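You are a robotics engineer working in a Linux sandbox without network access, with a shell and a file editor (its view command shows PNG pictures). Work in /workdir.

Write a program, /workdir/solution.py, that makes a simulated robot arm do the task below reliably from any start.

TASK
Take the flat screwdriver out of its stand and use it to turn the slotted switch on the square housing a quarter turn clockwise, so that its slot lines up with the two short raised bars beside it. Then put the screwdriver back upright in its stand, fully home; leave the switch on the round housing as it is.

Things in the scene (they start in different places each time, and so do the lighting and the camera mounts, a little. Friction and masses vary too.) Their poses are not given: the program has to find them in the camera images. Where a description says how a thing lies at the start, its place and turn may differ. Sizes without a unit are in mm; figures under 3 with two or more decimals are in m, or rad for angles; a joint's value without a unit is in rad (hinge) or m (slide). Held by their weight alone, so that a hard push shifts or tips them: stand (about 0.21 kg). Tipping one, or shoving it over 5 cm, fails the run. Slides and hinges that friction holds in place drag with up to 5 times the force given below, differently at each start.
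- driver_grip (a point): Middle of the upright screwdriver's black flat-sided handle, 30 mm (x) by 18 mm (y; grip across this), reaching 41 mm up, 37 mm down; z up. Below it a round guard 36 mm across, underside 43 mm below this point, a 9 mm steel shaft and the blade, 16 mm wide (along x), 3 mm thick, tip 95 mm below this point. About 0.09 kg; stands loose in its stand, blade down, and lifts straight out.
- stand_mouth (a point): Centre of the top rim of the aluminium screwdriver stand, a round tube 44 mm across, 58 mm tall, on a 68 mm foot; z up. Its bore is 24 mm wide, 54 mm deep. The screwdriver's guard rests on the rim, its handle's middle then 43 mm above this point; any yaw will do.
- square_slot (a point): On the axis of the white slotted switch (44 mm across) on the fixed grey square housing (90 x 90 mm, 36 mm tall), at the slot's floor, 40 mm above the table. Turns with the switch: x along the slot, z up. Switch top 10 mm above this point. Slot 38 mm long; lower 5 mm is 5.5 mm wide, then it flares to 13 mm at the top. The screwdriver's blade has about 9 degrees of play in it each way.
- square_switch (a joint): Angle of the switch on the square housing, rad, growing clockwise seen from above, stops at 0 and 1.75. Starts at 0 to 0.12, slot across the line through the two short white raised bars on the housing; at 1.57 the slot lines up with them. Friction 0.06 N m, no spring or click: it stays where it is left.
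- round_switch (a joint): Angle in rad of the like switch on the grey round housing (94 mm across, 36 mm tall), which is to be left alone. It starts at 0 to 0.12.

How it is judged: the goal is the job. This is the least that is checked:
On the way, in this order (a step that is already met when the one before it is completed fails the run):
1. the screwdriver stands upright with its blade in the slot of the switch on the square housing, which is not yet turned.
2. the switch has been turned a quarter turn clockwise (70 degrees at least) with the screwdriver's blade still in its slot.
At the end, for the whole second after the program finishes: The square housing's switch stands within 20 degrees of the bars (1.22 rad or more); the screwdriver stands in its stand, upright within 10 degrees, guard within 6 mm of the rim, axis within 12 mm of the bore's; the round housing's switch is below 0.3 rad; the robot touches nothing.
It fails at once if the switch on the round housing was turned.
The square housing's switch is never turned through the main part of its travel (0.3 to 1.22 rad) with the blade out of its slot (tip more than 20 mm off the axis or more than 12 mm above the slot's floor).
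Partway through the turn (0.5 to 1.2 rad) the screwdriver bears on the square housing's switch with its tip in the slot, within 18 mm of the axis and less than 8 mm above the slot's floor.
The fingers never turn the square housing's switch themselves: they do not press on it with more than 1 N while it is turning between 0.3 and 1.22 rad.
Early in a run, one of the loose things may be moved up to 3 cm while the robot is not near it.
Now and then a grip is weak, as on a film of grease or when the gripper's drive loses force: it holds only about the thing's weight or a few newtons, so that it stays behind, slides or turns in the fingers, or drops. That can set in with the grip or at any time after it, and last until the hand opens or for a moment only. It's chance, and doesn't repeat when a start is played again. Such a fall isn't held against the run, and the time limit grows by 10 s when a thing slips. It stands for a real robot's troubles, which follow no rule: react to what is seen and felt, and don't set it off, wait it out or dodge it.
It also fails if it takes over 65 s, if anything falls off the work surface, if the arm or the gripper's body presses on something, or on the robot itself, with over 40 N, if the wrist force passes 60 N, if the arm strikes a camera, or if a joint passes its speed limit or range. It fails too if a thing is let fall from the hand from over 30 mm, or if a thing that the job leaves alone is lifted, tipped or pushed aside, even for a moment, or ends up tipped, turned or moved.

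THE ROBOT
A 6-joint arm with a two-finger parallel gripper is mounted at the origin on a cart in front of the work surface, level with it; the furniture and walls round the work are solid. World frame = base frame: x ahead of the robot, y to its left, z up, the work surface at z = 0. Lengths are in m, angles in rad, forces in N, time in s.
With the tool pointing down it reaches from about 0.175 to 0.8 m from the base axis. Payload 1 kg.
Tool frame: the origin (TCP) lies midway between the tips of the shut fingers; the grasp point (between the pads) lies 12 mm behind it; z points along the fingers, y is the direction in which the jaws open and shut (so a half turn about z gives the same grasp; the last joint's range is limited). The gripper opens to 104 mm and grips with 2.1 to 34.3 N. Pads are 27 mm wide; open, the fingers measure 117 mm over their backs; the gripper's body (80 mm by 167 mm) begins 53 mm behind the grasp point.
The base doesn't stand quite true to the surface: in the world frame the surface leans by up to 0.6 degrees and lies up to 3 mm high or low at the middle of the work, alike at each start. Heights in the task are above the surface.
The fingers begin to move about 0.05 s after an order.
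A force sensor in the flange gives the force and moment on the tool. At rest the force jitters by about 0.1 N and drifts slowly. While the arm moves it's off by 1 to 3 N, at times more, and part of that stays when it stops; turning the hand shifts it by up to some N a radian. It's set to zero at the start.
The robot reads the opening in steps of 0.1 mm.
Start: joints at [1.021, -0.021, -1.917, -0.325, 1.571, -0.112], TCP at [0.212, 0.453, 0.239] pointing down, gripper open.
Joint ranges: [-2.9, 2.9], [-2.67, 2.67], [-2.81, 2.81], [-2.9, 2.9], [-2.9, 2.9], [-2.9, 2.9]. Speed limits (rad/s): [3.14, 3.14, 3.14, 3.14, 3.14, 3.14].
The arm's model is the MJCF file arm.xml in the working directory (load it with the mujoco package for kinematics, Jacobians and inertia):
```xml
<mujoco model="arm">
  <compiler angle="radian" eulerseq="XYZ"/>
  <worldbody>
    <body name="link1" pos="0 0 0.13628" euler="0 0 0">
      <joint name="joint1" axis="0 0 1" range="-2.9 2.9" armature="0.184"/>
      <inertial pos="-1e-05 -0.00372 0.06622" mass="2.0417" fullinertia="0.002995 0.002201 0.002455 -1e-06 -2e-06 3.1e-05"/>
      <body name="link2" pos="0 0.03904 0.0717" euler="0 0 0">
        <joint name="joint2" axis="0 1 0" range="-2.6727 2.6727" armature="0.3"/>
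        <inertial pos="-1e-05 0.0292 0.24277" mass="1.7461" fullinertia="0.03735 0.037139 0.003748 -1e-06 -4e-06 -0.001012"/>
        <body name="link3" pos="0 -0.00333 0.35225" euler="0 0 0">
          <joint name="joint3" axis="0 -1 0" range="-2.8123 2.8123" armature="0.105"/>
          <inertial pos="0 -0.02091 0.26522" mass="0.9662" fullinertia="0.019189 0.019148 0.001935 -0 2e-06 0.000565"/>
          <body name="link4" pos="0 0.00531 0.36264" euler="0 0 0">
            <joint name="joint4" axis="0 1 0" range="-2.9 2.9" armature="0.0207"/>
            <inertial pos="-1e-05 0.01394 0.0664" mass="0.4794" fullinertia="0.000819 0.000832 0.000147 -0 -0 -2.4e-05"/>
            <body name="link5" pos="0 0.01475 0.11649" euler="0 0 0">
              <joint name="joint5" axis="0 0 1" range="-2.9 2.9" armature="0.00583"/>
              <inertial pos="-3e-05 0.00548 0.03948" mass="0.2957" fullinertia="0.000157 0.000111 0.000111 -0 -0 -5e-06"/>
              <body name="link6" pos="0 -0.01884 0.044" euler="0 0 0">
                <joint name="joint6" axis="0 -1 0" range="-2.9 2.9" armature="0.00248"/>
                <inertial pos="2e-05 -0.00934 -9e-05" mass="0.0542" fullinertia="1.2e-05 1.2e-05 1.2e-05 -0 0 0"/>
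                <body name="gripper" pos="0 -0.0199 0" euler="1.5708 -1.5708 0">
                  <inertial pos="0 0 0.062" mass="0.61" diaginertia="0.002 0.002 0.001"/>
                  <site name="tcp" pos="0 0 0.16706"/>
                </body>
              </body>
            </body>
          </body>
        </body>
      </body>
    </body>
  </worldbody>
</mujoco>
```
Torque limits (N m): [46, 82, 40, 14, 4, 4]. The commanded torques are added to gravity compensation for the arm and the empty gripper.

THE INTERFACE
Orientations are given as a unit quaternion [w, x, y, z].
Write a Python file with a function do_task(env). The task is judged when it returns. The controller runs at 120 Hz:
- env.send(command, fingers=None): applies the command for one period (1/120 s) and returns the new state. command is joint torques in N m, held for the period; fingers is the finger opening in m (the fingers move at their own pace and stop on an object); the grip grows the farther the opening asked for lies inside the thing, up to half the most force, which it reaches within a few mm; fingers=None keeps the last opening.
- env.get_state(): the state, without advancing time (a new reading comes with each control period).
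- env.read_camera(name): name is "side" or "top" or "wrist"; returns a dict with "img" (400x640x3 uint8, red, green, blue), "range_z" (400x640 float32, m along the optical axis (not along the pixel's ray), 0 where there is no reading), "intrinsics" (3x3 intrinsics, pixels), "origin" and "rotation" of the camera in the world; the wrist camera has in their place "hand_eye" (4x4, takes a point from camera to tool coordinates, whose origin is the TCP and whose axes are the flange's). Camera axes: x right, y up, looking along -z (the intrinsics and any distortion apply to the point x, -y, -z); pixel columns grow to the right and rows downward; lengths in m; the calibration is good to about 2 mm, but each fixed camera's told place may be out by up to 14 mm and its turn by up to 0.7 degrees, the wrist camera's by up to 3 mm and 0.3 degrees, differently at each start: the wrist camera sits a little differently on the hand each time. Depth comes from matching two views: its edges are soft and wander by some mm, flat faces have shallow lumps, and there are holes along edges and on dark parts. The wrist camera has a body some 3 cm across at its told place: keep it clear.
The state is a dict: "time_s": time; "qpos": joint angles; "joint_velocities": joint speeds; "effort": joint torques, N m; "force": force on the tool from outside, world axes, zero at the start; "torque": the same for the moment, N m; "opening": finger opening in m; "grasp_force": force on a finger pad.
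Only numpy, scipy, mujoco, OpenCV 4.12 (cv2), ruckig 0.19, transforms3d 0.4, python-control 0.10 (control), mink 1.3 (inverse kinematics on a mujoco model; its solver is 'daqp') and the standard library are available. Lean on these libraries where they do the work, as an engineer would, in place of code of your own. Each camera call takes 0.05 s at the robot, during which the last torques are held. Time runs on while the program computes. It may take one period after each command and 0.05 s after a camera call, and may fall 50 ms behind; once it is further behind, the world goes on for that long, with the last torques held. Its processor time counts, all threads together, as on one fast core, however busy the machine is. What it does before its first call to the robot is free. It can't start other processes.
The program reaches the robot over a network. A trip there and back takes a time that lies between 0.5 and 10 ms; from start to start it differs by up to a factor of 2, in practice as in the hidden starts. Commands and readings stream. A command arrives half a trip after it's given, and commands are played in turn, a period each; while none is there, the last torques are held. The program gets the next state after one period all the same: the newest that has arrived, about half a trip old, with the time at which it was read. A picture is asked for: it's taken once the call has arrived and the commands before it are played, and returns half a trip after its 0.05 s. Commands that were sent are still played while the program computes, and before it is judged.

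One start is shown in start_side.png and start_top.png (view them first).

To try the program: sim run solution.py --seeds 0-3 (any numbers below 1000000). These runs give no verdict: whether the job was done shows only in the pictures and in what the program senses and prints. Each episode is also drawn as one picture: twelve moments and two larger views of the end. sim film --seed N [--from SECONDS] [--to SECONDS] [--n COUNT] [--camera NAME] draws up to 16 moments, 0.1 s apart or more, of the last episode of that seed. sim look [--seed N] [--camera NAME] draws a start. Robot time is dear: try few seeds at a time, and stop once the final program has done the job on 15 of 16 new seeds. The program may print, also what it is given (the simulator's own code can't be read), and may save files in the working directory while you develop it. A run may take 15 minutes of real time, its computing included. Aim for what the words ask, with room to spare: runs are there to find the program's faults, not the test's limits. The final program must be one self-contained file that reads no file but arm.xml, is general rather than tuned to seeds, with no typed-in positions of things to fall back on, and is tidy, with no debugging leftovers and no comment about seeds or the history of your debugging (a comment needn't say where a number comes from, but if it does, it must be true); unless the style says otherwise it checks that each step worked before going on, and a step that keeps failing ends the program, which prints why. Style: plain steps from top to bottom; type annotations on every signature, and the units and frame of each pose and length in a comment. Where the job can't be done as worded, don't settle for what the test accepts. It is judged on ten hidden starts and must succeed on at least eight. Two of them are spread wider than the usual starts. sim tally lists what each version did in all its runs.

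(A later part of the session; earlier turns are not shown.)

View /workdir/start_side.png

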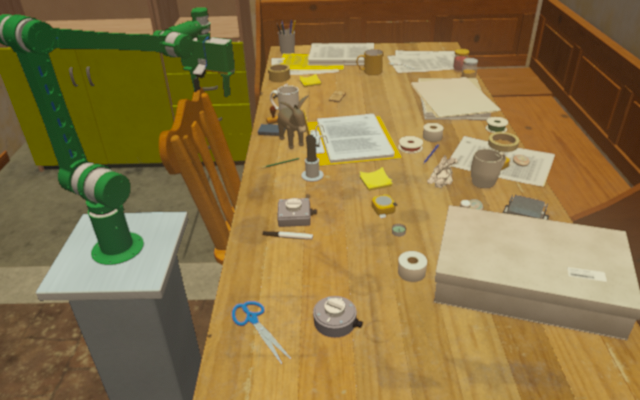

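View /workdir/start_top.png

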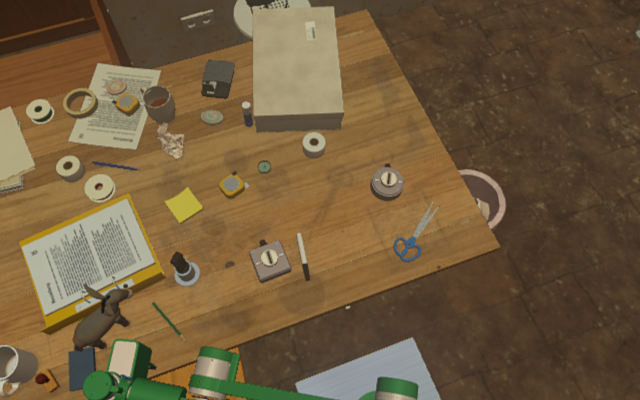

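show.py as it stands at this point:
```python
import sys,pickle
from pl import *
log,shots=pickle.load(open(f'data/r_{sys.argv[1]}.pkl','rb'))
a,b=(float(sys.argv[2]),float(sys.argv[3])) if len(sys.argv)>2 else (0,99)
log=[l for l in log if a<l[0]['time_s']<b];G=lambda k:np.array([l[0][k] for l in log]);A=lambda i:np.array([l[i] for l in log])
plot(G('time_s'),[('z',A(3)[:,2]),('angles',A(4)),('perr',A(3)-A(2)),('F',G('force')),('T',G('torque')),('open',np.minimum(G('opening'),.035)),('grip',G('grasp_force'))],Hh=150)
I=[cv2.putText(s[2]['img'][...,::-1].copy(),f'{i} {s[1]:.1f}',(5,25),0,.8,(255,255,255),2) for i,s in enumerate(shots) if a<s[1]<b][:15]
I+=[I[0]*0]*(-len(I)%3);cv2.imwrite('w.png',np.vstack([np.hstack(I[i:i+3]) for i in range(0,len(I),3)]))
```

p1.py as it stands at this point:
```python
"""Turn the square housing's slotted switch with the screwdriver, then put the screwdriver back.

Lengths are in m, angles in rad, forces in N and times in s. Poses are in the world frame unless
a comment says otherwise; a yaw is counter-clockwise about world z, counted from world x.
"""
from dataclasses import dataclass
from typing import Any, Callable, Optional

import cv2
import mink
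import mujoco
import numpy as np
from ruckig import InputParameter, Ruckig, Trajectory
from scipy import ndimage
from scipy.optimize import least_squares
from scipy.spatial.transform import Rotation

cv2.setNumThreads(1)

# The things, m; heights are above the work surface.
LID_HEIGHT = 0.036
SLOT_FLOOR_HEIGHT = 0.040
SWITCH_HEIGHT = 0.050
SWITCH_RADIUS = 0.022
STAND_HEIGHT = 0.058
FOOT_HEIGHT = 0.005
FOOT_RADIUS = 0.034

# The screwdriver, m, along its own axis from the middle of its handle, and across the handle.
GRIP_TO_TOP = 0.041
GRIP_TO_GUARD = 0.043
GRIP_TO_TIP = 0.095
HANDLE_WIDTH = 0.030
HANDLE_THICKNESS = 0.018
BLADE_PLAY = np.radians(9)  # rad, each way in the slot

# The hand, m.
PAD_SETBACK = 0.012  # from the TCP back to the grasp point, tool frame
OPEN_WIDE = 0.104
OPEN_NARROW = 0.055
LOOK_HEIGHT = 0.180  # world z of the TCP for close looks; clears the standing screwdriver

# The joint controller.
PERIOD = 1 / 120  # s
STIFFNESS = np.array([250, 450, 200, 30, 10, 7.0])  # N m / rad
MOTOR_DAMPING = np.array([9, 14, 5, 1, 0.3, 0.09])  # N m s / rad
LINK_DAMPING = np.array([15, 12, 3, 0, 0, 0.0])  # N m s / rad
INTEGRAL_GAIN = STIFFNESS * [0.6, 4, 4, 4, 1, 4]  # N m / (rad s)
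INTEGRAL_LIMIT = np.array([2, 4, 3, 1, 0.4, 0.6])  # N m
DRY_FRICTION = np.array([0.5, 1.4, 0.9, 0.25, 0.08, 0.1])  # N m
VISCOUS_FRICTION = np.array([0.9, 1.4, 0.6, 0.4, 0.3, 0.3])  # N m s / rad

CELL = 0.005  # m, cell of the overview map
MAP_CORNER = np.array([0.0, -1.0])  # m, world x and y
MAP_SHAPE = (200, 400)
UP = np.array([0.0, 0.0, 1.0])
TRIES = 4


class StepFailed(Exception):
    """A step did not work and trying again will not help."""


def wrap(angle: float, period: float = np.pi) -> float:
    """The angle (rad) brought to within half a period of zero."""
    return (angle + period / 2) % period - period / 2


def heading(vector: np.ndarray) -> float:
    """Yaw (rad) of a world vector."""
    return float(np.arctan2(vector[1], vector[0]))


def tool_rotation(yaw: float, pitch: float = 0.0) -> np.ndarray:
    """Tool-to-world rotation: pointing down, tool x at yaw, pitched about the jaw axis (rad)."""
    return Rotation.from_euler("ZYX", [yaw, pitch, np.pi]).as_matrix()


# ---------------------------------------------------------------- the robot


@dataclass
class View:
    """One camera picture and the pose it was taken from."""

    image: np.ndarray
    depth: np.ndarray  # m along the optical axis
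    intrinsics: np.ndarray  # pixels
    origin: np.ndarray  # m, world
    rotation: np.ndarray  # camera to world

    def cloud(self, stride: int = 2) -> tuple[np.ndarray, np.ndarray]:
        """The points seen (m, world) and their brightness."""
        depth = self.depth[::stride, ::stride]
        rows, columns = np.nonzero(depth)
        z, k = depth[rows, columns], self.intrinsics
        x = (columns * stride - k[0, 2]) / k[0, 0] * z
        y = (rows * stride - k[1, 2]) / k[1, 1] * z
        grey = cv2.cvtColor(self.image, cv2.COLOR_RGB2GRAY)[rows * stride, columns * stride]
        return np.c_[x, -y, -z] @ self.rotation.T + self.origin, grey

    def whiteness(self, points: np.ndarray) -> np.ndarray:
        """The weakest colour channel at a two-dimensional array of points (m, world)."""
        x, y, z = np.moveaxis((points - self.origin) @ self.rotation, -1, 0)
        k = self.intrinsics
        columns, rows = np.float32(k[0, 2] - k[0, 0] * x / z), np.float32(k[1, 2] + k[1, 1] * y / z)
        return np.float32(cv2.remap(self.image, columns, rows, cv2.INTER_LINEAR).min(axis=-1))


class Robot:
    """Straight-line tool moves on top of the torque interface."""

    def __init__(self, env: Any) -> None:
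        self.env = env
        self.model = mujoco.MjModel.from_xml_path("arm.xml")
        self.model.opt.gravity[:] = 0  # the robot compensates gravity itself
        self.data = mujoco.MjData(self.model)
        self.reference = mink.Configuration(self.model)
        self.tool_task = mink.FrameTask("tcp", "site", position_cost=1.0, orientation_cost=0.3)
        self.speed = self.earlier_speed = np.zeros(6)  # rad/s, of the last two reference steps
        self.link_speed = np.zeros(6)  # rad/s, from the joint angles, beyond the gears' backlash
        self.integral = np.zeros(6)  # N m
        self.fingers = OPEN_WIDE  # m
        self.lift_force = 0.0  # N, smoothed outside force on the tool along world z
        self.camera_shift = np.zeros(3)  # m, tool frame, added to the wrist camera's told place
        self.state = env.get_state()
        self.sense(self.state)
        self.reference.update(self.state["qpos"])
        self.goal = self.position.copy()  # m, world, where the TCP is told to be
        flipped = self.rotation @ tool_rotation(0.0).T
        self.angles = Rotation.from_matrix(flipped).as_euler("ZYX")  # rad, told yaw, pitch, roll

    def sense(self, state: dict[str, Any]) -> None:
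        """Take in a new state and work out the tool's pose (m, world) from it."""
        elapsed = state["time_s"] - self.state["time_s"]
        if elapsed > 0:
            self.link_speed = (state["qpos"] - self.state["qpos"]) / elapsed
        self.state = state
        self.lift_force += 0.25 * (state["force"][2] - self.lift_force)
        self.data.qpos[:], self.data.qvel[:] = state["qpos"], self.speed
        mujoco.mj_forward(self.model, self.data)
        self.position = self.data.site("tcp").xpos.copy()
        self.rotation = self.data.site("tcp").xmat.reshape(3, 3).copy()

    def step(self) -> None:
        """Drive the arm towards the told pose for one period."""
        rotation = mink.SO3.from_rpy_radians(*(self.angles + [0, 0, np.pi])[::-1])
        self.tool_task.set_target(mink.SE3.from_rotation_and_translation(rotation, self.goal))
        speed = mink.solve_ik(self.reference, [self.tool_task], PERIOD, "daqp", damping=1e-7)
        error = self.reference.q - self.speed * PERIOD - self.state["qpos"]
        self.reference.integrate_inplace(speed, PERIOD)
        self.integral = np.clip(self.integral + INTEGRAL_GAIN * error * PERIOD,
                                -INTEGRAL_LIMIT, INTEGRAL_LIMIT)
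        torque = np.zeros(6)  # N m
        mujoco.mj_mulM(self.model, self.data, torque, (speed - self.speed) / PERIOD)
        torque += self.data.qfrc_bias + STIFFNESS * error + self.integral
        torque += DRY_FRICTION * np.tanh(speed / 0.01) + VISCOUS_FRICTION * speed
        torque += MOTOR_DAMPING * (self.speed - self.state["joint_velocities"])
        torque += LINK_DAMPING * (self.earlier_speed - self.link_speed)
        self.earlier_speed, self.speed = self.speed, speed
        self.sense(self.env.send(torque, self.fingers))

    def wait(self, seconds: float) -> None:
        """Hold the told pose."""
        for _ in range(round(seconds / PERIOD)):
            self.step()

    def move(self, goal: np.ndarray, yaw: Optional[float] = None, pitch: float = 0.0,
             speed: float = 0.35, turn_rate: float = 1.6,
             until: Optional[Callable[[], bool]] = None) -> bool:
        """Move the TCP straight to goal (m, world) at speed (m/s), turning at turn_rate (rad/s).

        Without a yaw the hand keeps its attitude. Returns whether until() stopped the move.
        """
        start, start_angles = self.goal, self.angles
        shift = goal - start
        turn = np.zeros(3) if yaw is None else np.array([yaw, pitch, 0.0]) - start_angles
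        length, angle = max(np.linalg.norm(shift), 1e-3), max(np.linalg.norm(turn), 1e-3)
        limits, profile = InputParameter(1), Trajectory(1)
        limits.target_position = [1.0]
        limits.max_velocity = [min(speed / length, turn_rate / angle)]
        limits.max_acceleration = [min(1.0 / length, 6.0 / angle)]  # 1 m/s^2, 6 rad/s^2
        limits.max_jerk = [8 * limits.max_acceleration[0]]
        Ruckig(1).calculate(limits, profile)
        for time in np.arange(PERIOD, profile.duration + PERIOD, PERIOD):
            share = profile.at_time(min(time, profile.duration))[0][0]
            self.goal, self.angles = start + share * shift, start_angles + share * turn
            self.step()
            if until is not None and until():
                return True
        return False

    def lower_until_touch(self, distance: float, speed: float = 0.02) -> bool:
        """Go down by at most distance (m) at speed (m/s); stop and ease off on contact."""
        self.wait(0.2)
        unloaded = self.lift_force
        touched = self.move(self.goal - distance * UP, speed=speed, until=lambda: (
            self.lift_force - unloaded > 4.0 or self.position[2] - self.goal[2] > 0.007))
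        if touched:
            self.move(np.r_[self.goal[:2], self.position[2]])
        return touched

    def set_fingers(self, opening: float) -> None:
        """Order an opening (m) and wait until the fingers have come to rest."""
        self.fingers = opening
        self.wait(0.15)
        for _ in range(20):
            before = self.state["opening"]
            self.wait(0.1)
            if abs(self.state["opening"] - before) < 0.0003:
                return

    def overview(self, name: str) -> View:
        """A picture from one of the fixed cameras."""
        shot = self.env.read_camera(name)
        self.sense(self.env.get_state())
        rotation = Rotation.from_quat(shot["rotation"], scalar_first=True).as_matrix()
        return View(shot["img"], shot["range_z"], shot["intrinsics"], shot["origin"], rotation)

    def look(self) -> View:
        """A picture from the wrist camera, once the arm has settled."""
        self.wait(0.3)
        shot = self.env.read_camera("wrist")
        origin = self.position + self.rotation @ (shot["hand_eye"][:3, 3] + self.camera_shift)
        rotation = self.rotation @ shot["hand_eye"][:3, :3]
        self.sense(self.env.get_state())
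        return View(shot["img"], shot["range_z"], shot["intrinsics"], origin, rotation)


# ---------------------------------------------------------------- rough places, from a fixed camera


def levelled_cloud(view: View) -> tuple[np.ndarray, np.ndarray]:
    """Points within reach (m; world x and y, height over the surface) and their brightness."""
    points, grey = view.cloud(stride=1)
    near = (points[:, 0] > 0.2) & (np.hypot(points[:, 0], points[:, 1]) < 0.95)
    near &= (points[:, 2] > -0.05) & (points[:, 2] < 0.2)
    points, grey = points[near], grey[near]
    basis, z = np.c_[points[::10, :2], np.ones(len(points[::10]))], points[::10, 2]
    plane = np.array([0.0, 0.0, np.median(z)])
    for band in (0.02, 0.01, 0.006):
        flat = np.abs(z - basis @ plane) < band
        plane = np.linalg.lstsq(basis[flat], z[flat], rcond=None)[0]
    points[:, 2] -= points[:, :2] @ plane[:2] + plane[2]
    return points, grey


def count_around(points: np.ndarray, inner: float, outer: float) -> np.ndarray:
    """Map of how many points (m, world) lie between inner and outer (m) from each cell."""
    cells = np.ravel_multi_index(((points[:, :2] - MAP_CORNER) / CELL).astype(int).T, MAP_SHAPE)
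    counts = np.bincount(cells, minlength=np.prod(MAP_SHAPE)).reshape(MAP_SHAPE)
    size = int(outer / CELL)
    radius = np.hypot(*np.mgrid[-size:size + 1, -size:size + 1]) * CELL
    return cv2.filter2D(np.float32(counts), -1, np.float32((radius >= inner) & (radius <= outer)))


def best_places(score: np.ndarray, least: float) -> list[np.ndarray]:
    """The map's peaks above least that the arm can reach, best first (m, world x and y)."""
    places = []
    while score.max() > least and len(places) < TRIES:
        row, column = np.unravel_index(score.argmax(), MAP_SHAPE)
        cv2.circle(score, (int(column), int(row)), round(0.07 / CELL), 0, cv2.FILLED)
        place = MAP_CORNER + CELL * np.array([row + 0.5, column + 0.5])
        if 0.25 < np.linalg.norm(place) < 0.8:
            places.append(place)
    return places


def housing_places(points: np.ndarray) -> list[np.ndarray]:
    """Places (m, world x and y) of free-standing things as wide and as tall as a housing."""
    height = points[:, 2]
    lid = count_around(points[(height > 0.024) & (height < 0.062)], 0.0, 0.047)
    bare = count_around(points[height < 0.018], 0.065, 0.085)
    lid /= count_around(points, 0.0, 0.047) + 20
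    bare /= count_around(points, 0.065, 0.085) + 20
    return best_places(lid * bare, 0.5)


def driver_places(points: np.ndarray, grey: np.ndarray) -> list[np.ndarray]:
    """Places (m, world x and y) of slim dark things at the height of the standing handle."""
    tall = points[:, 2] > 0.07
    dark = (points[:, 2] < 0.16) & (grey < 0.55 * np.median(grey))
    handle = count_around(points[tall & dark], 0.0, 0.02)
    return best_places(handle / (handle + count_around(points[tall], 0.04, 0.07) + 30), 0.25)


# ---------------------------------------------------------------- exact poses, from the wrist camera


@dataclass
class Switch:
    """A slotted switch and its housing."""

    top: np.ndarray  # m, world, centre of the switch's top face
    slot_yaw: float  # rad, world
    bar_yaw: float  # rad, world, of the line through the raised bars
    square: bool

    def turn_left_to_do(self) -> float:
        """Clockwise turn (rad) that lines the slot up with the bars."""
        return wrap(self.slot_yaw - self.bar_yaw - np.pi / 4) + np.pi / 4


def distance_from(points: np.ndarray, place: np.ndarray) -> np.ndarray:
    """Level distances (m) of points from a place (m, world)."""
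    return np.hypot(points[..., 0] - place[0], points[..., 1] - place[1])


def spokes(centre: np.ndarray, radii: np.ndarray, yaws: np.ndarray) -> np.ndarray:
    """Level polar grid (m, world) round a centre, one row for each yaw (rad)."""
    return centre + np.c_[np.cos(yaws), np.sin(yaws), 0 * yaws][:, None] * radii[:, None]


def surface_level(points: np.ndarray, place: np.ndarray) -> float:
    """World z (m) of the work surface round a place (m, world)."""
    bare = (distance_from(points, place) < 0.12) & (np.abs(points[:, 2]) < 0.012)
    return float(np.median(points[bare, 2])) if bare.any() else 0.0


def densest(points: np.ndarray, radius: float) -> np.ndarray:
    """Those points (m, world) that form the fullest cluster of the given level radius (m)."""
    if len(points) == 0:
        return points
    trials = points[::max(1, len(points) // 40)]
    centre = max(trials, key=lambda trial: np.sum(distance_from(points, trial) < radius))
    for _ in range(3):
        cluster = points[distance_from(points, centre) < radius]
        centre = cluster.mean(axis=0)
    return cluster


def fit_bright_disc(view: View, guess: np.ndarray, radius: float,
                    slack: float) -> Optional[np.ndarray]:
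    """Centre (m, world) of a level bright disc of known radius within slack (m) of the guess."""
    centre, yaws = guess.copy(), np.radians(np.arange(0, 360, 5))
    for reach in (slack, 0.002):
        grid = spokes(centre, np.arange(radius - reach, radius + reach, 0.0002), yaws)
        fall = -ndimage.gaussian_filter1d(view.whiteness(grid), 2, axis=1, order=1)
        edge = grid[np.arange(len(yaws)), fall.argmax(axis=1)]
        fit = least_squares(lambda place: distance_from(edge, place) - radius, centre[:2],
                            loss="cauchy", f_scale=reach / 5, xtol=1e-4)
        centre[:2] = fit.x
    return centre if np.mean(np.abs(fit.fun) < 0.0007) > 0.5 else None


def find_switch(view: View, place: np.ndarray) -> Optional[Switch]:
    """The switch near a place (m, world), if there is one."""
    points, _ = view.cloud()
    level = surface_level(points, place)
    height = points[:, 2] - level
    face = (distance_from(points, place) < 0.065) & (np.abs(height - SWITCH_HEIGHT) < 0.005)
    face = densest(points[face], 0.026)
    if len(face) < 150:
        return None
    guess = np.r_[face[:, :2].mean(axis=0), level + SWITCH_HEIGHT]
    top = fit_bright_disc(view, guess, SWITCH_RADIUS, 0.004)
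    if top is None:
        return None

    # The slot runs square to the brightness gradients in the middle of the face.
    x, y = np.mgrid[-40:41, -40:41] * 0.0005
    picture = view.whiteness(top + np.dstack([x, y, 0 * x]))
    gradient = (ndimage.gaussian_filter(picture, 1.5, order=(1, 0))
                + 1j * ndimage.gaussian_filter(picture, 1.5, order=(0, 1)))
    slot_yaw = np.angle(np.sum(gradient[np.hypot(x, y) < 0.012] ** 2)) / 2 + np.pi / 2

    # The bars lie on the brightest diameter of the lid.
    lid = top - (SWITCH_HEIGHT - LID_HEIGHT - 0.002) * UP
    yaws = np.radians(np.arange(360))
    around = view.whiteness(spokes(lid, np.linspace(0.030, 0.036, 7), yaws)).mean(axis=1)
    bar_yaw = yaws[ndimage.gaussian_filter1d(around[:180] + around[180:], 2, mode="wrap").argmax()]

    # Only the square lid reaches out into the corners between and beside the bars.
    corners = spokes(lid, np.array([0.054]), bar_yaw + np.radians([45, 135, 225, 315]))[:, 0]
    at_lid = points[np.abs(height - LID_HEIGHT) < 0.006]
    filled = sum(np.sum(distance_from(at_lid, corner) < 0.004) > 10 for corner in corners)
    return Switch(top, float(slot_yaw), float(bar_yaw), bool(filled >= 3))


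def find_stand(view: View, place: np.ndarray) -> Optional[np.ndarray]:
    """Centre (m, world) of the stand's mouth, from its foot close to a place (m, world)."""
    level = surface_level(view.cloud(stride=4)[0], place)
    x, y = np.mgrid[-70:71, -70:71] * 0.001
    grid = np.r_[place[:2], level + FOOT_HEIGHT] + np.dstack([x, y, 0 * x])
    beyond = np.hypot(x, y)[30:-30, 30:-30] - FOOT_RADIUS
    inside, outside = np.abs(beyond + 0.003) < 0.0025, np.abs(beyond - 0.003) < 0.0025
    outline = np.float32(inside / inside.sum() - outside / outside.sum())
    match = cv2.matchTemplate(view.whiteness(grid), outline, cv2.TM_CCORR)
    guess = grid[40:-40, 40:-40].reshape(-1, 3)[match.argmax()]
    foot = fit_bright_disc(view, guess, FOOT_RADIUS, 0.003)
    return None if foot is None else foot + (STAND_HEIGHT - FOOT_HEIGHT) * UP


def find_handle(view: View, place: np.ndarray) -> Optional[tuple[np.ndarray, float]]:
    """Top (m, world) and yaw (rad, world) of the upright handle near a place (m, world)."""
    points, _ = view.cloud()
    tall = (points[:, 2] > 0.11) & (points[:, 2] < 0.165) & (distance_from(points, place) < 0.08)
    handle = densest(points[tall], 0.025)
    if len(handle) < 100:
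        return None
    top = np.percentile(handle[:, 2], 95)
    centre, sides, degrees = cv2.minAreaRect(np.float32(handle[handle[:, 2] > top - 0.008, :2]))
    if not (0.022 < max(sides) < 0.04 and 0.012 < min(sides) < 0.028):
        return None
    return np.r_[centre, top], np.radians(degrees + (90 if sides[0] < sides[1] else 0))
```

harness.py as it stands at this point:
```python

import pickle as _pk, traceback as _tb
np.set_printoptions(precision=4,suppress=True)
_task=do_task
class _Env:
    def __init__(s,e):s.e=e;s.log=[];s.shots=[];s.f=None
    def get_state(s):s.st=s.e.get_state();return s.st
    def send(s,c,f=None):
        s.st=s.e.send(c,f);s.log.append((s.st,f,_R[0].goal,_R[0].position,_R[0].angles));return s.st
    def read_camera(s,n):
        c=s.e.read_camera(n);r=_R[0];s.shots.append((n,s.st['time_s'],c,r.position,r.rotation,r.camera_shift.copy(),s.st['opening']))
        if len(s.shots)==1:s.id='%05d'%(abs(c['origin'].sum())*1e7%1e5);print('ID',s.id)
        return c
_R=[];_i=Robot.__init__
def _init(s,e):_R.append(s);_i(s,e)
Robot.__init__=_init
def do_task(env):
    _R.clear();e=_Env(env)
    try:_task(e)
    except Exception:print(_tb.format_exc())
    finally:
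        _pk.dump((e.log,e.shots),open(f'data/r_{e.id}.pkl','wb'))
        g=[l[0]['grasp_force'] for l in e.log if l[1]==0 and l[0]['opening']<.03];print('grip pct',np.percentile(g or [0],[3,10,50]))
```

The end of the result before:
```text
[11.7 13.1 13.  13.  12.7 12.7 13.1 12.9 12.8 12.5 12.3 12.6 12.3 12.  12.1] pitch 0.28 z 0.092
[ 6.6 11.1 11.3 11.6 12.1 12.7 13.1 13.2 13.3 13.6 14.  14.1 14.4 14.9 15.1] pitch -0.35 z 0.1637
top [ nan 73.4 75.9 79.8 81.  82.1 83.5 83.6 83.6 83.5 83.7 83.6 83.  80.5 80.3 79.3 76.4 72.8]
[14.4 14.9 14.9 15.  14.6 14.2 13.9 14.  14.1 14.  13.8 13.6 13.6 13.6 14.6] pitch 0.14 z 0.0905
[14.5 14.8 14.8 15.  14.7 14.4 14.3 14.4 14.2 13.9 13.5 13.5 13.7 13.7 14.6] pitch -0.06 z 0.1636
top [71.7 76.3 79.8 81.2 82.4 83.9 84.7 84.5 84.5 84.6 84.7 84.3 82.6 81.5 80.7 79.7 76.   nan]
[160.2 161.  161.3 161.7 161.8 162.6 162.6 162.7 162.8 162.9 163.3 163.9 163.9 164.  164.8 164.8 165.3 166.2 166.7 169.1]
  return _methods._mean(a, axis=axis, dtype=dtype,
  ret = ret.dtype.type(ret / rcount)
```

```bash
cd /workdir; python - <<'E'
s=open('p1.py').read()
def rep(a,b):
    global s
    assert a in s,a
    s=s.replace(a,b)
rep("np.array([0.5, 1.4, 0.9, 0.25, 0.08, 0.1])","np.array([0.55, 2.0, 1.1, 0.27, 0.06, 0.06])")
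rep("0.4, 0.3, 0.3])","0.4, 0.3, 0.33])")
rep("LOOK_HEIGHT = 0.180","LOOK_HEIGHT = 0.190")
rep("        Ruckig(1).calculate(limits, profile)\n","        Ruckig(1).calculate(limits, profile)\n        self.integral[:] = 0  # what built up against friction at rest would spoil the start\n")
rep("BLADE_PLAY = np.radians(9)  # rad, each way in the slot","BLADE_PLAY = np.radians(9)  # rad, each way in the slot\nWIND_UP = 0.07  # rad, lost to give in the grip and the slot while turning")
rep("""    return np.r_[centre, top], np.radians(degrees + (90 if sides[0] < sides[1] else 0))
""","""    centre = handle[handle[:, 2] > top - 0.0025, :2].mean(axis=0)
    return np.r_[centre, top], np.radians(degrees + (90 if sides[0] < sides[1] else 0))


def find_hold(robot: Robot, view: View) -> Optional[Hold]:
    \"\"\"How the screwdriver sits between the fingers, from the handle's top and narrow side.\"\"\"
    points = (view.cloud()[0] - robot.position) @ robot.rotation  # m, tool frame
    x, _, z = points[np.all(np.abs(points) < [0.045, 0.005, 0.066], axis=1)].T
    if len(z) < 150 or robot.state["opening"] < HANDLE_THICKNESS / 2:
        return None
    below_top = z - np.percentile(z, 20)
    side = (below_top > 0.014) & (below_top < 0.066)
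    if side.sum() < 50:
        return None
    slope, offset = stats.siegelslopes(x[side][::3], z[side][::3])
    lean = float(np.arctan(slope))
    along = np.array([np.sin(lean), 0.0, np.cos(lean)])
    on_axis = np.array([offset - HANDLE_WIDTH / 2 / np.cos(lean), 0.0, 0.0])
    cap = (below_top < 0.008) & (np.abs(x - on_axis[0] - slope * z) < 0.006)
    if cap.sum() < 10:
        return None
    top = np.median((x[cap] - on_axis[0]) * along[0] + z[cap] * along[2])
    return Hold(on_axis + (top + GRIP_TO_TOP + GRIP_TO_TIP) * along, lean)
""")
rep("    centre, sides, degrees = cv2","    _, sides, degrees = cv2")
rep("from scipy import ndimage","from scipy import ndimage, stats")
rep("def distance_from(",'''@dataclass
class Hold:
    """The screwdriver's pose in the hand."""

    tip: np.ndarray  # m, tool frame
    lean: float  # rad, of its axis from tool z towards tool x


def distance_from(''')
open('p1.py','w').write(s)
E
sed -i 's/_R\[0\].angles))/_R[0].angles,c,_R[0].speed))/' harness.py
cat > p2.py <<'E'

def near_yaw(yaw,place,lead=0.): return heading(place)+lead+wrap(yaw-heading(place)-lead)
def do_task(env: Any) -> None:
    r=Robot(env);P,g=levelled_cloud(r.overview('top'));H=housing_places(P);D=driver_places(P,g)
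    def hold():
        k=find_hold(r,r.look());print(round(r.state['time_s'],1),k,round(r.state['grasp_force'],1));return k
    r.wait(.05);r.move(r.goal+.02*UP)
    for h in H:
        r.move(np.r_[h,LOOK_HEIGHT],heading(h)+.9);s=find_switch(r.look(),h);print(h,s)
        if s and s.square:break
    R1=r.rotation;r.move(np.r_[s.top[:2],LOOK_HEIGHT],heading(h)-.9);s2=find_switch(r.look(),h)
    r.camera_shift[:2]=np.linalg.solve((R1-r.rotation)[:2,:2],(s2.top-s.top)[:2]);s.top+=R1@r.camera_shift;print(r.camera_shift)
    d=D[0];r.move(np.r_[d,LOOK_HEIGHT],heading(d));v=r.look();t,y=find_handle(v,d);m=find_stand(v,t);print(d,t,y,m)
    y=near_yaw(y,d);r.fingers=OPEN_NARROW;r.move(np.r_[t[:2],.18],y);v=r.look();t,y=find_handle(v,d);m=find_stand(v,t);print(t,y,m);y=near_yaw(y,d)
    r.move(np.r_[t[:2],m[2]+.031],y,speed=.15);r.wait(.1);r.set_fingers(0.);hold()
    r.move(r.goal+.075*UP,speed=.12);hold()
    sy=near_yaw(s.slot_yaw,h,.8);r.move(np.r_[s.top[:2],r.goal[2]],sy);k=hold()
    r.move(s.top+(k.tip[2]+.005)*UP);print(r.lower_until_touch(.025),r.position-s.top-(k.tip[2]-.01)*UP)
    e=sy-s.turn_left_to_do()-BLADE_PLAY-WIND_UP;r.move(r.goal,e,turn_rate=.7);r.wait(.2);r.move(r.goal,e+BLADE_PLAY+WIND_UP,turn_rate=.7)
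    r.move(r.goal+.04*UP,speed=.1);hold();r.move(r.goal-.04*r.rotation[:,0]);s3=find_switch(r.look(),h);print('left',s3 and s3.turn_left_to_do())
    r.move(np.r_[m[:2],r.goal[2]],y);k=hold();r.move(m+(k.tip[2]-.043)*UP,speed=.06);print(r.lower_until_touch(.02),r.position-m-(k.tip[2]-.052)*UP)
    r.set_fingers(OPEN_NARROW);r.move(np.r_[m[:2],LOOK_HEIGHT]);v=r.look();print(find_handle(v,m),find_stand(v,m))
E
cat p1.py p2.py harness.py > dev.py; sim run dev.py --seeds 2-7
```

```text
seed 2: ran (26.51 s, 0.17 s of it while the program computed)
  peaks (forces smoothed over 0.04 s; joint_speed as a share of its limit): {'wrist_N': 5.16, 'joint_speed': 0.54}
  printed:
    ID 30222
    [0.5225 0.0575] Switch(top=array([0.5046, 0.0499, 0.0488]), slot_yaw=2.851517677307129, bar_yaw=1.361356816555577, square=True)
    [ 0.004  -0.0023  0.    ]
    [0.6075 0.2225] [0.5999 0.2227 0.141 ] 0.5933509592891092 [0.5987 0.2226 0.0562]
    [0.6    0.2229 0.1411] 0.4970165996252411 [0.5988 0.2226 0.0563]
    8.8 Hold(tip=array([-0.0013,  0.    ,  0.0831]), lean=-0.002442664136609715) 17.1
    10.0 Hold(tip=array([-0.0011,  0.    ,  0.0831]), lean=0.0013280688319627166) 17.1
    11.4 Hold(tip=array([-0.0025,  0.    ,  0.0831]), lean=-0.01332416634347801) 17.1
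    True [ 0.0004 -0.0011  0.0012]
    17.8 Hold(tip=array([-0.0008,  0.    ,  0.083 ]), lean=0.003272701081600831) 17.1
    left 0.02144853088705001
    20.9 Hold(tip=array([-0.0015,  0.    ,  0.0831]), lean=-0.004758069840698274) 17.1
    True [0.0004 0.0002 0.0007]
    (array([0.5993, 0.2226, 0.1412]), np.float64(0.4644740693955042)) [0.5985 0.2225 0.0562]
    grip pct [17.1361 17.1373 17.1438]
seed 3: ran (28.97 s, 0.13 s of it while the program computed)
  peaks (forces smoothed over 0.04 s; joint_speed as a share of its limit): {'wrist_N': 3.0, 'joint_speed': 0.54}
  printed:
    ID 04423
    [ 0.4925 -0.1725] Switch(top=array([ 0.484 , -0.1661,  0.0512]), slot_yaw=0.20790791511535645, bar_yaw=1.8500490071139892, square=True)
    [ 0.0018 -0.0015  0.    ]
    [0.4225 0.3375] [0.4296 0.344  0.1441] 2.713031710968171 [0.4276 0.3432 0.0591]
    [0.4293 0.343  0.1442] 2.800280330388584 [0.4277 0.3434 0.0591]
    10.6 Hold(tip=array([-0.0036,  0.    ,  0.0827]), lean=-0.024874543237454316) 17.1
    11.8 Hold(tip=array([-0.0039,  0.    ,  0.0825]), lean=-0.030947150910033718) 17.1
    14.1 Hold(tip=array([-0.0042,  0.    ,  0.0827]), lean=-0.032478633554946554) 17.1
    True [0.0006 0.001  0.0011]
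    20.4 Hold(tip=array([-0.0028,  0.    ,  0.0826]), lean=-0.019884827111996288) 17.1
    left 0.06964482051510013
    23.4 Hold(tip=array([-0.0034,  0.    ,  0.0827]), lean=-0.024975055243526483) 17.1
    True [ 0.0003 -0.      0.0011]
    (array([0.4269, 0.3438, 0.1443]), np.float64(2.766482286152443)) [0.4271 0.3435 0.0591]
    grip pct [17.1234 17.1236 17.1278]
seed 4: ran (29.44 s, 0.12 s of it while the program computed)
  peaks (forces smoothed over 0.04 s; joint_speed as a share of its limit): {'wrist_N': 6.12, 'joint_speed': 0.53}
  printed:
    ID 73028
    [ 0.5475 -0.1225] Switch(top=array([ 0.5537, -0.1254,  0.0497]), slot_yaw=2.658470630645752, bar_yaw=1.0995574287564276, square=False)
    [0.5225 0.0275] Switch(top=array([0.5283, 0.0243, 0.0498]), slot_yaw=2.815495491027832, bar_yaw=1.361356816555577, square=True)
    [ 0.0009 -0.0018  0.    ]
    [0.4275 0.3025] [0.4325 0.3    0.1423] 1.219860404678577 [0.4315 0.2998 0.0581]
    [0.4321 0.3003 0.1423] 1.235704215793731 [0.4316 0.2995 0.0581]
    10.9 Hold(tip=array([-0.0031,  0.    ,  0.0845]), lean=-0.020004870046252246) 17.1
    12.2 Hold(tip=array([-0.0022,  0.    ,  0.0844]), lean=-0.011814256176861314) 17.1
    13.9 Hold(tip=array([-0.0033,  0.    ,  0.0845]), lean=-0.02058029555067836) 17.1
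    True [ 0.0003 -0.0005 -0.0009]
    20.4 Hold(tip=array([-0.003 ,  0.    ,  0.0844]), lean=-0.019002326215510033) 17.1
    left 0.01362983200399337
    23.9 Hold(tip=array([-0.002 ,  0.    ,  0.0846]), lean=-0.00883476942326015) 17.1
    True [ 0.      0.0003 -0.0008]
    (array([0.4319, 0.2987, 0.1424]), np.float64(1.2370983806243874)) [0.4315 0.2992 0.0582]
    grip pct [17.09   17.0913 17.1343]
seed 5: ran (28.76 s, 0.13 s of it while the program computed)
  peaks (forces smoothed over 0.04 s; joint_speed as a share of its limit): {'wrist_N': 3.62, 'joint_speed': 0.52}
  printed:
    ID 56414
    [ 0.5625 -0.2775] Switch(top=array([ 0.5624, -0.2792,  0.0511]), slot_yaw=3.068463087081909, bar_yaw=1.5533430342749532, square=True)
    [-0.0009 -0.0027  0.    ]
    [0.6275 0.1525] [0.6212 0.1561 0.1419] 2.9228902696050145 [0.6197 0.1555 0.0581]
    [0.6216 0.1555 0.1418] 2.911791412604055 [0.6197 0.1555 0.058 ]
    10.4 Hold(tip=array([-0.0032,  0.    ,  0.0848]), lean=-0.022462290171584694) 17.1
    11.6 Hold(tip=array([-0.0035,  0.    ,  0.0848]), lean=-0.025117120037349516) 17.1
    13.7 Hold(tip=array([-0.0025,  0.    ,  0.0849]), lean=-0.015635304275530525) 17.1
    True [ 0.001   0.0003 -0.0011]
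    20.2 Hold(tip=array([-0.0024,  0.    ,  0.0846]), lean=-0.01576773585323863) 17.1
    left 0.026709699146372445
    23.1 Hold(tip=array([-0.0016,  0.    ,  0.0849]), lean=-0.007228997471161313) 17.1
    True [ 0.0005  0.0001 -0.0011]
    (array([0.6199, 0.1559, 0.1419]), np.float64(2.8921635158960073)) [0.6195 0.1554 0.0581]
    grip pct [17.1449 17.1462 17.1467]
seed 6: ran (28.47 s, 0.14 s of it while the program computed)
  peaks (forces smoothed over 0.04 s; joint_speed as a share of its limit): {'wrist_N': 2.93, 'joint_speed': 0.63}
  printed:
    ID 70114
    [ 0.5625 -0.2375] Switch(top=array([ 0.556 , -0.2388,  0.0557]), slot_yaw=2.9293198585510254, bar_yaw=1.4486232791552935, square=False)
    [ 0.4625 -0.0075] Switch(top=array([ 0.4596, -0.0061,  0.0564]), slot_yaw=0.05020785331726074, bar_yaw=1.6406094968746698, square=True)
    [ 0.0012 -0.0022  0.    ]
    [0.4825 0.1225] [0.4852 0.1209 0.1474] 2.043475861825044 [0.4829 0.1204 0.064 ]
    [0.4839 0.1206 0.1475] 2.022866090912598 [0.4828 0.1212 0.0639]
    11.7 Hold(tip=array([-0.0007,  0.    ,  0.0855]), lean=-0.005309971436416316) 17.1
    12.9 Hold(tip=array([-0.0021,  0.    ,  0.0855]), lean=-0.018024137976774404) 6.0
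    14.4 Hold(tip=array([-0.0016,  0.    ,  0.0899]), lean=-0.01122411750286287) 17.1
    True [ 0.0001  0.0002 -0.0018]
    20.9 Hold(tip=array([-0.0013,  0.    ,  0.0899]), lean=-0.009905443478811338) 17.1
    left None
    22.9 Hold(tip=array([-0.0012,  0.    ,  0.0899]), lean=-0.010521186103251179) 17.1
    True [ 0.      0.     -0.0017]
    (array([0.4825, 0.1212, 0.1474]), np.float64(1.981227201084559)) [0.4828 0.1212 0.064 ]
    grip pct [17.0673 17.07   17.1498]
seed 7: ran (29.57 s, 0.14 s of it while the program computed)
  peaks (forces smoothed over 0.04 s; joint_speed as a share of its limit): {'wrist_N': 4.44, 'joint_speed': 0.53}
  printed:
    ID 51735
    [ 0.5975 -0.2775] Switch(top=array([ 0.5941, -0.2837,  0.051 ]), slot_yaw=2.976071834564209, bar_yaw=1.5009831567151235, square=True)
    [ 0.0022 -0.001   0.    ]
    [0.5125 0.2425] [0.5176 0.2418 0.1437] 2.928000476262713 [0.5149 0.2394 0.0591]
    [0.5186 0.241  0.1437] 2.9182475808766792 [0.5149 0.2395 0.059 ]
    10.8 Hold(tip=array([-0.0027,  0.    ,  0.0834]), lean=-0.015890152225978865) 17.1
    12.0 Hold(tip=array([-0.0035,  0.    ,  0.0833]), lean=-0.02510714346573431) 17.1
    14.4 Hold(tip=array([-0.0033,  0.    ,  0.0835]), lean=-0.021690971331093642) 17.1
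    True [ 0.0007 -0.0002  0.0003]
    20.8 Hold(tip=array([-0.0043,  0.    ,  0.0834]), lean=-0.03163200701101705) 17.1
    left 0.028611145462305698
    23.9 Hold(tip=array([-0.0031,  0.    ,  0.0834]), lean=-0.0202531293645942) 17.1
    True [ 0.0005 -0.0001  0.0004]
    (array([0.5143, 0.2393, 0.1438]), np.float64(2.9373674796067943)) [0.514  0.2398 0.0591]
    grip pct [17.1355 17.1362 17.1368]
seed 2 drawn, picture: /workdir/pics/film_23_2.png
seed 3 drawn, picture: /workdir/pics/film_23_3.png
seed 4 drawn, picture: /workdir/pics/film_23_4.png
seed 5 drawn, picture: /workdir/pics/film_23_5.png
seed 6 drawn, picture: /workdir/pics/film_23_6.png
seed 7 drawn, picture: /workdir/pics/film_23_7.png
6 run
```

```bash
cd /workdir; python show.py 70114 10 30
```

View /workdir/m.png

View /workdir/w.png

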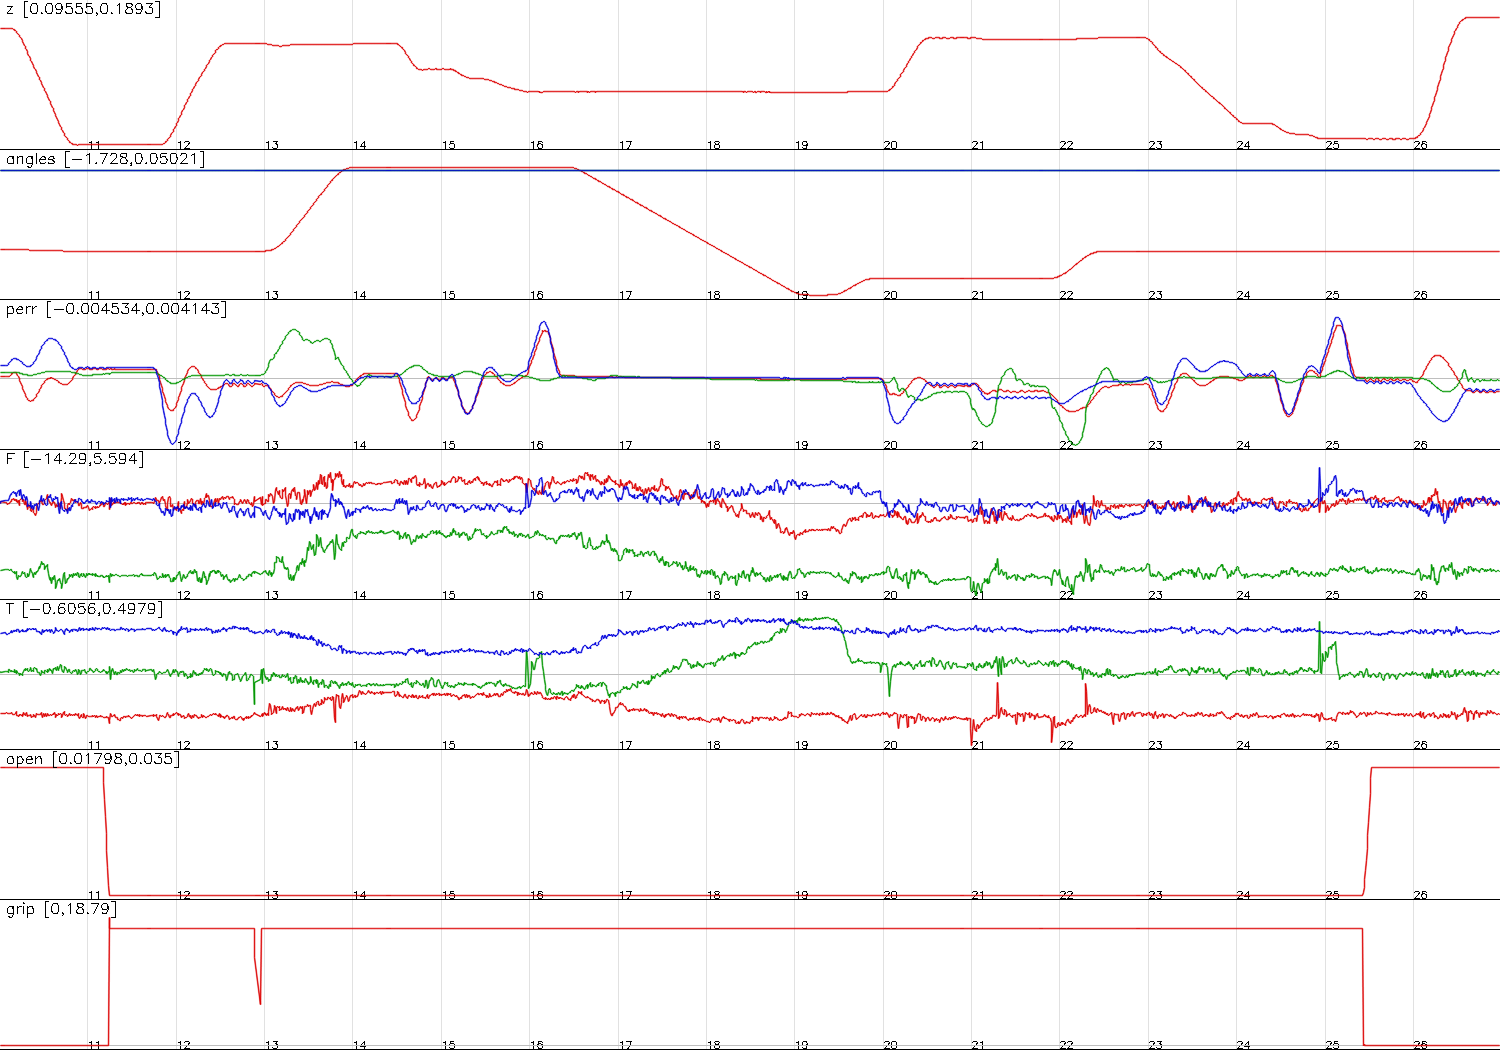

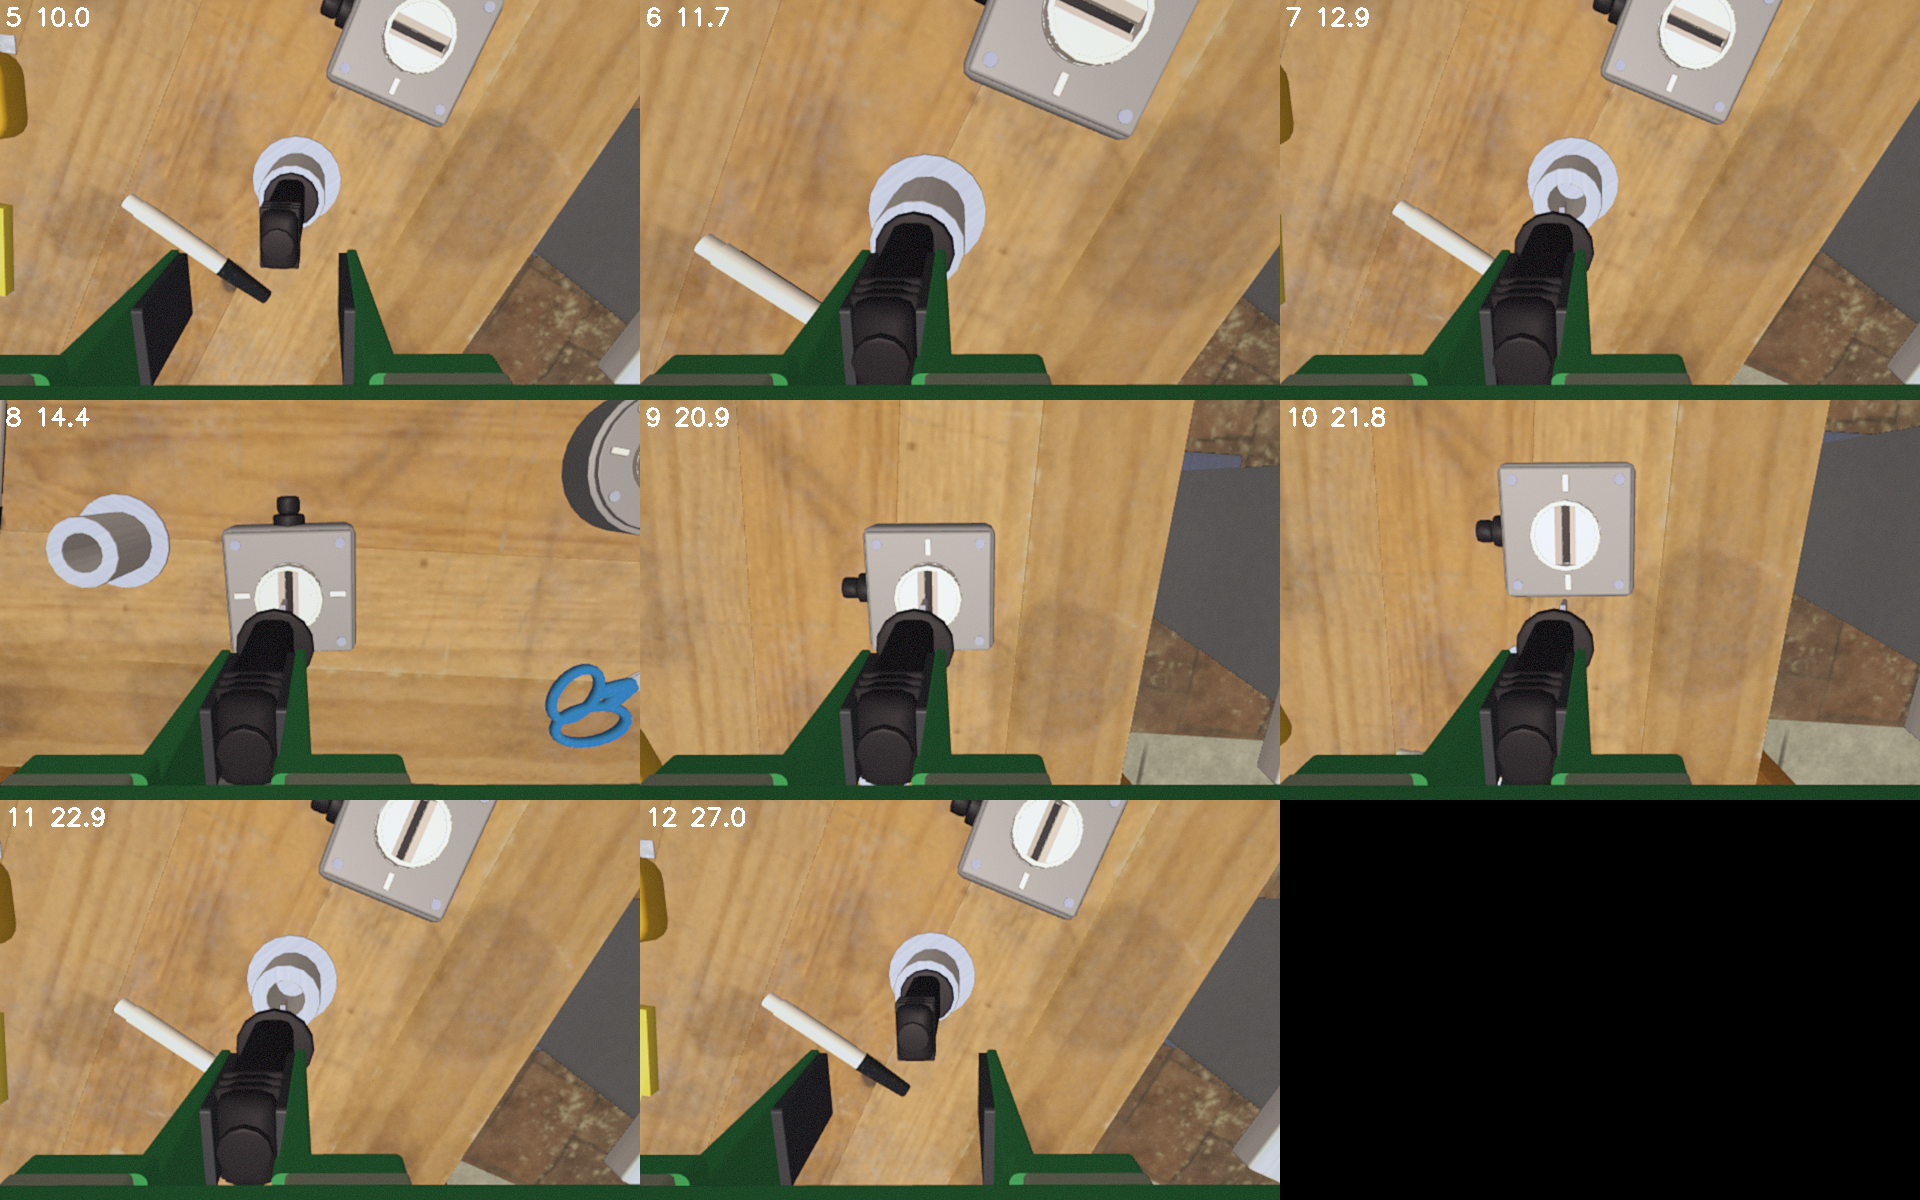

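```bash
cd /workdir; cat > u.py <<'E'
import pickle,glob,numpy as np
np.set_printoptions(precision=4,suppress=True,linewidth=200)
def load(i):return pickle.load(open(f'data/r_{i}.pkl','rb'))
def view(V,s):
    _,_,c,p,R,sh,_=s;H=c['hand_eye'];return V(c['img'],c['range_z'],c['intrinsics'],p+R@(H[:3,3]+sh),R@H[:3,:3])
E
python - <<'E'
from p1 import *
from u import *
import matplotlib.pyplot as P
log,shots=load(70114);v=view(View,shots[10]);pl=np.array([.4625,-.0075])
X,_=v.cloud();lv=surface_level(X,pl);F=X[(distance_from(X,pl)<.065)&(abs(X[:,2]-lv-.05)<.005)];D=densest(F,.026);print(lv,len(F),len(D),D.mean(0))
print(find_switch(view(View,shots[3]),pl),shots[3][4]@shots[10][5])
g=np.r_[D.mean(0)[:2],lv+.05];f,a=P.subplots(4,2,figsize=(18,12));a=a.ravel()
a[0].imshow(v.whiteness(spokes(g,np.arange(.016,.028,.0002),np.radians(np.arange(360)))).T)
t=np.array([l[0]['time_s'] for l in log]);V=np.array([l[0]['joint_velocities']-l[6] for l in log])
for j in range(6):a[2+j].plot(t,V[:,j],lw=.5)
P.tight_layout();P.savefig('m.png')
E
```

View /workdir/m.png

```text
0.006147144666749482 748 748 [ 0.4581 -0.0037  0.055 ]
Switch(top=array([ 0.4563, -0.0042,  0.0563]), slot_yaw=0.04702305793762207, bar_yaw=1.6406094968746698, square=True) [ 0.0024  0.0004 -0.    ]
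```

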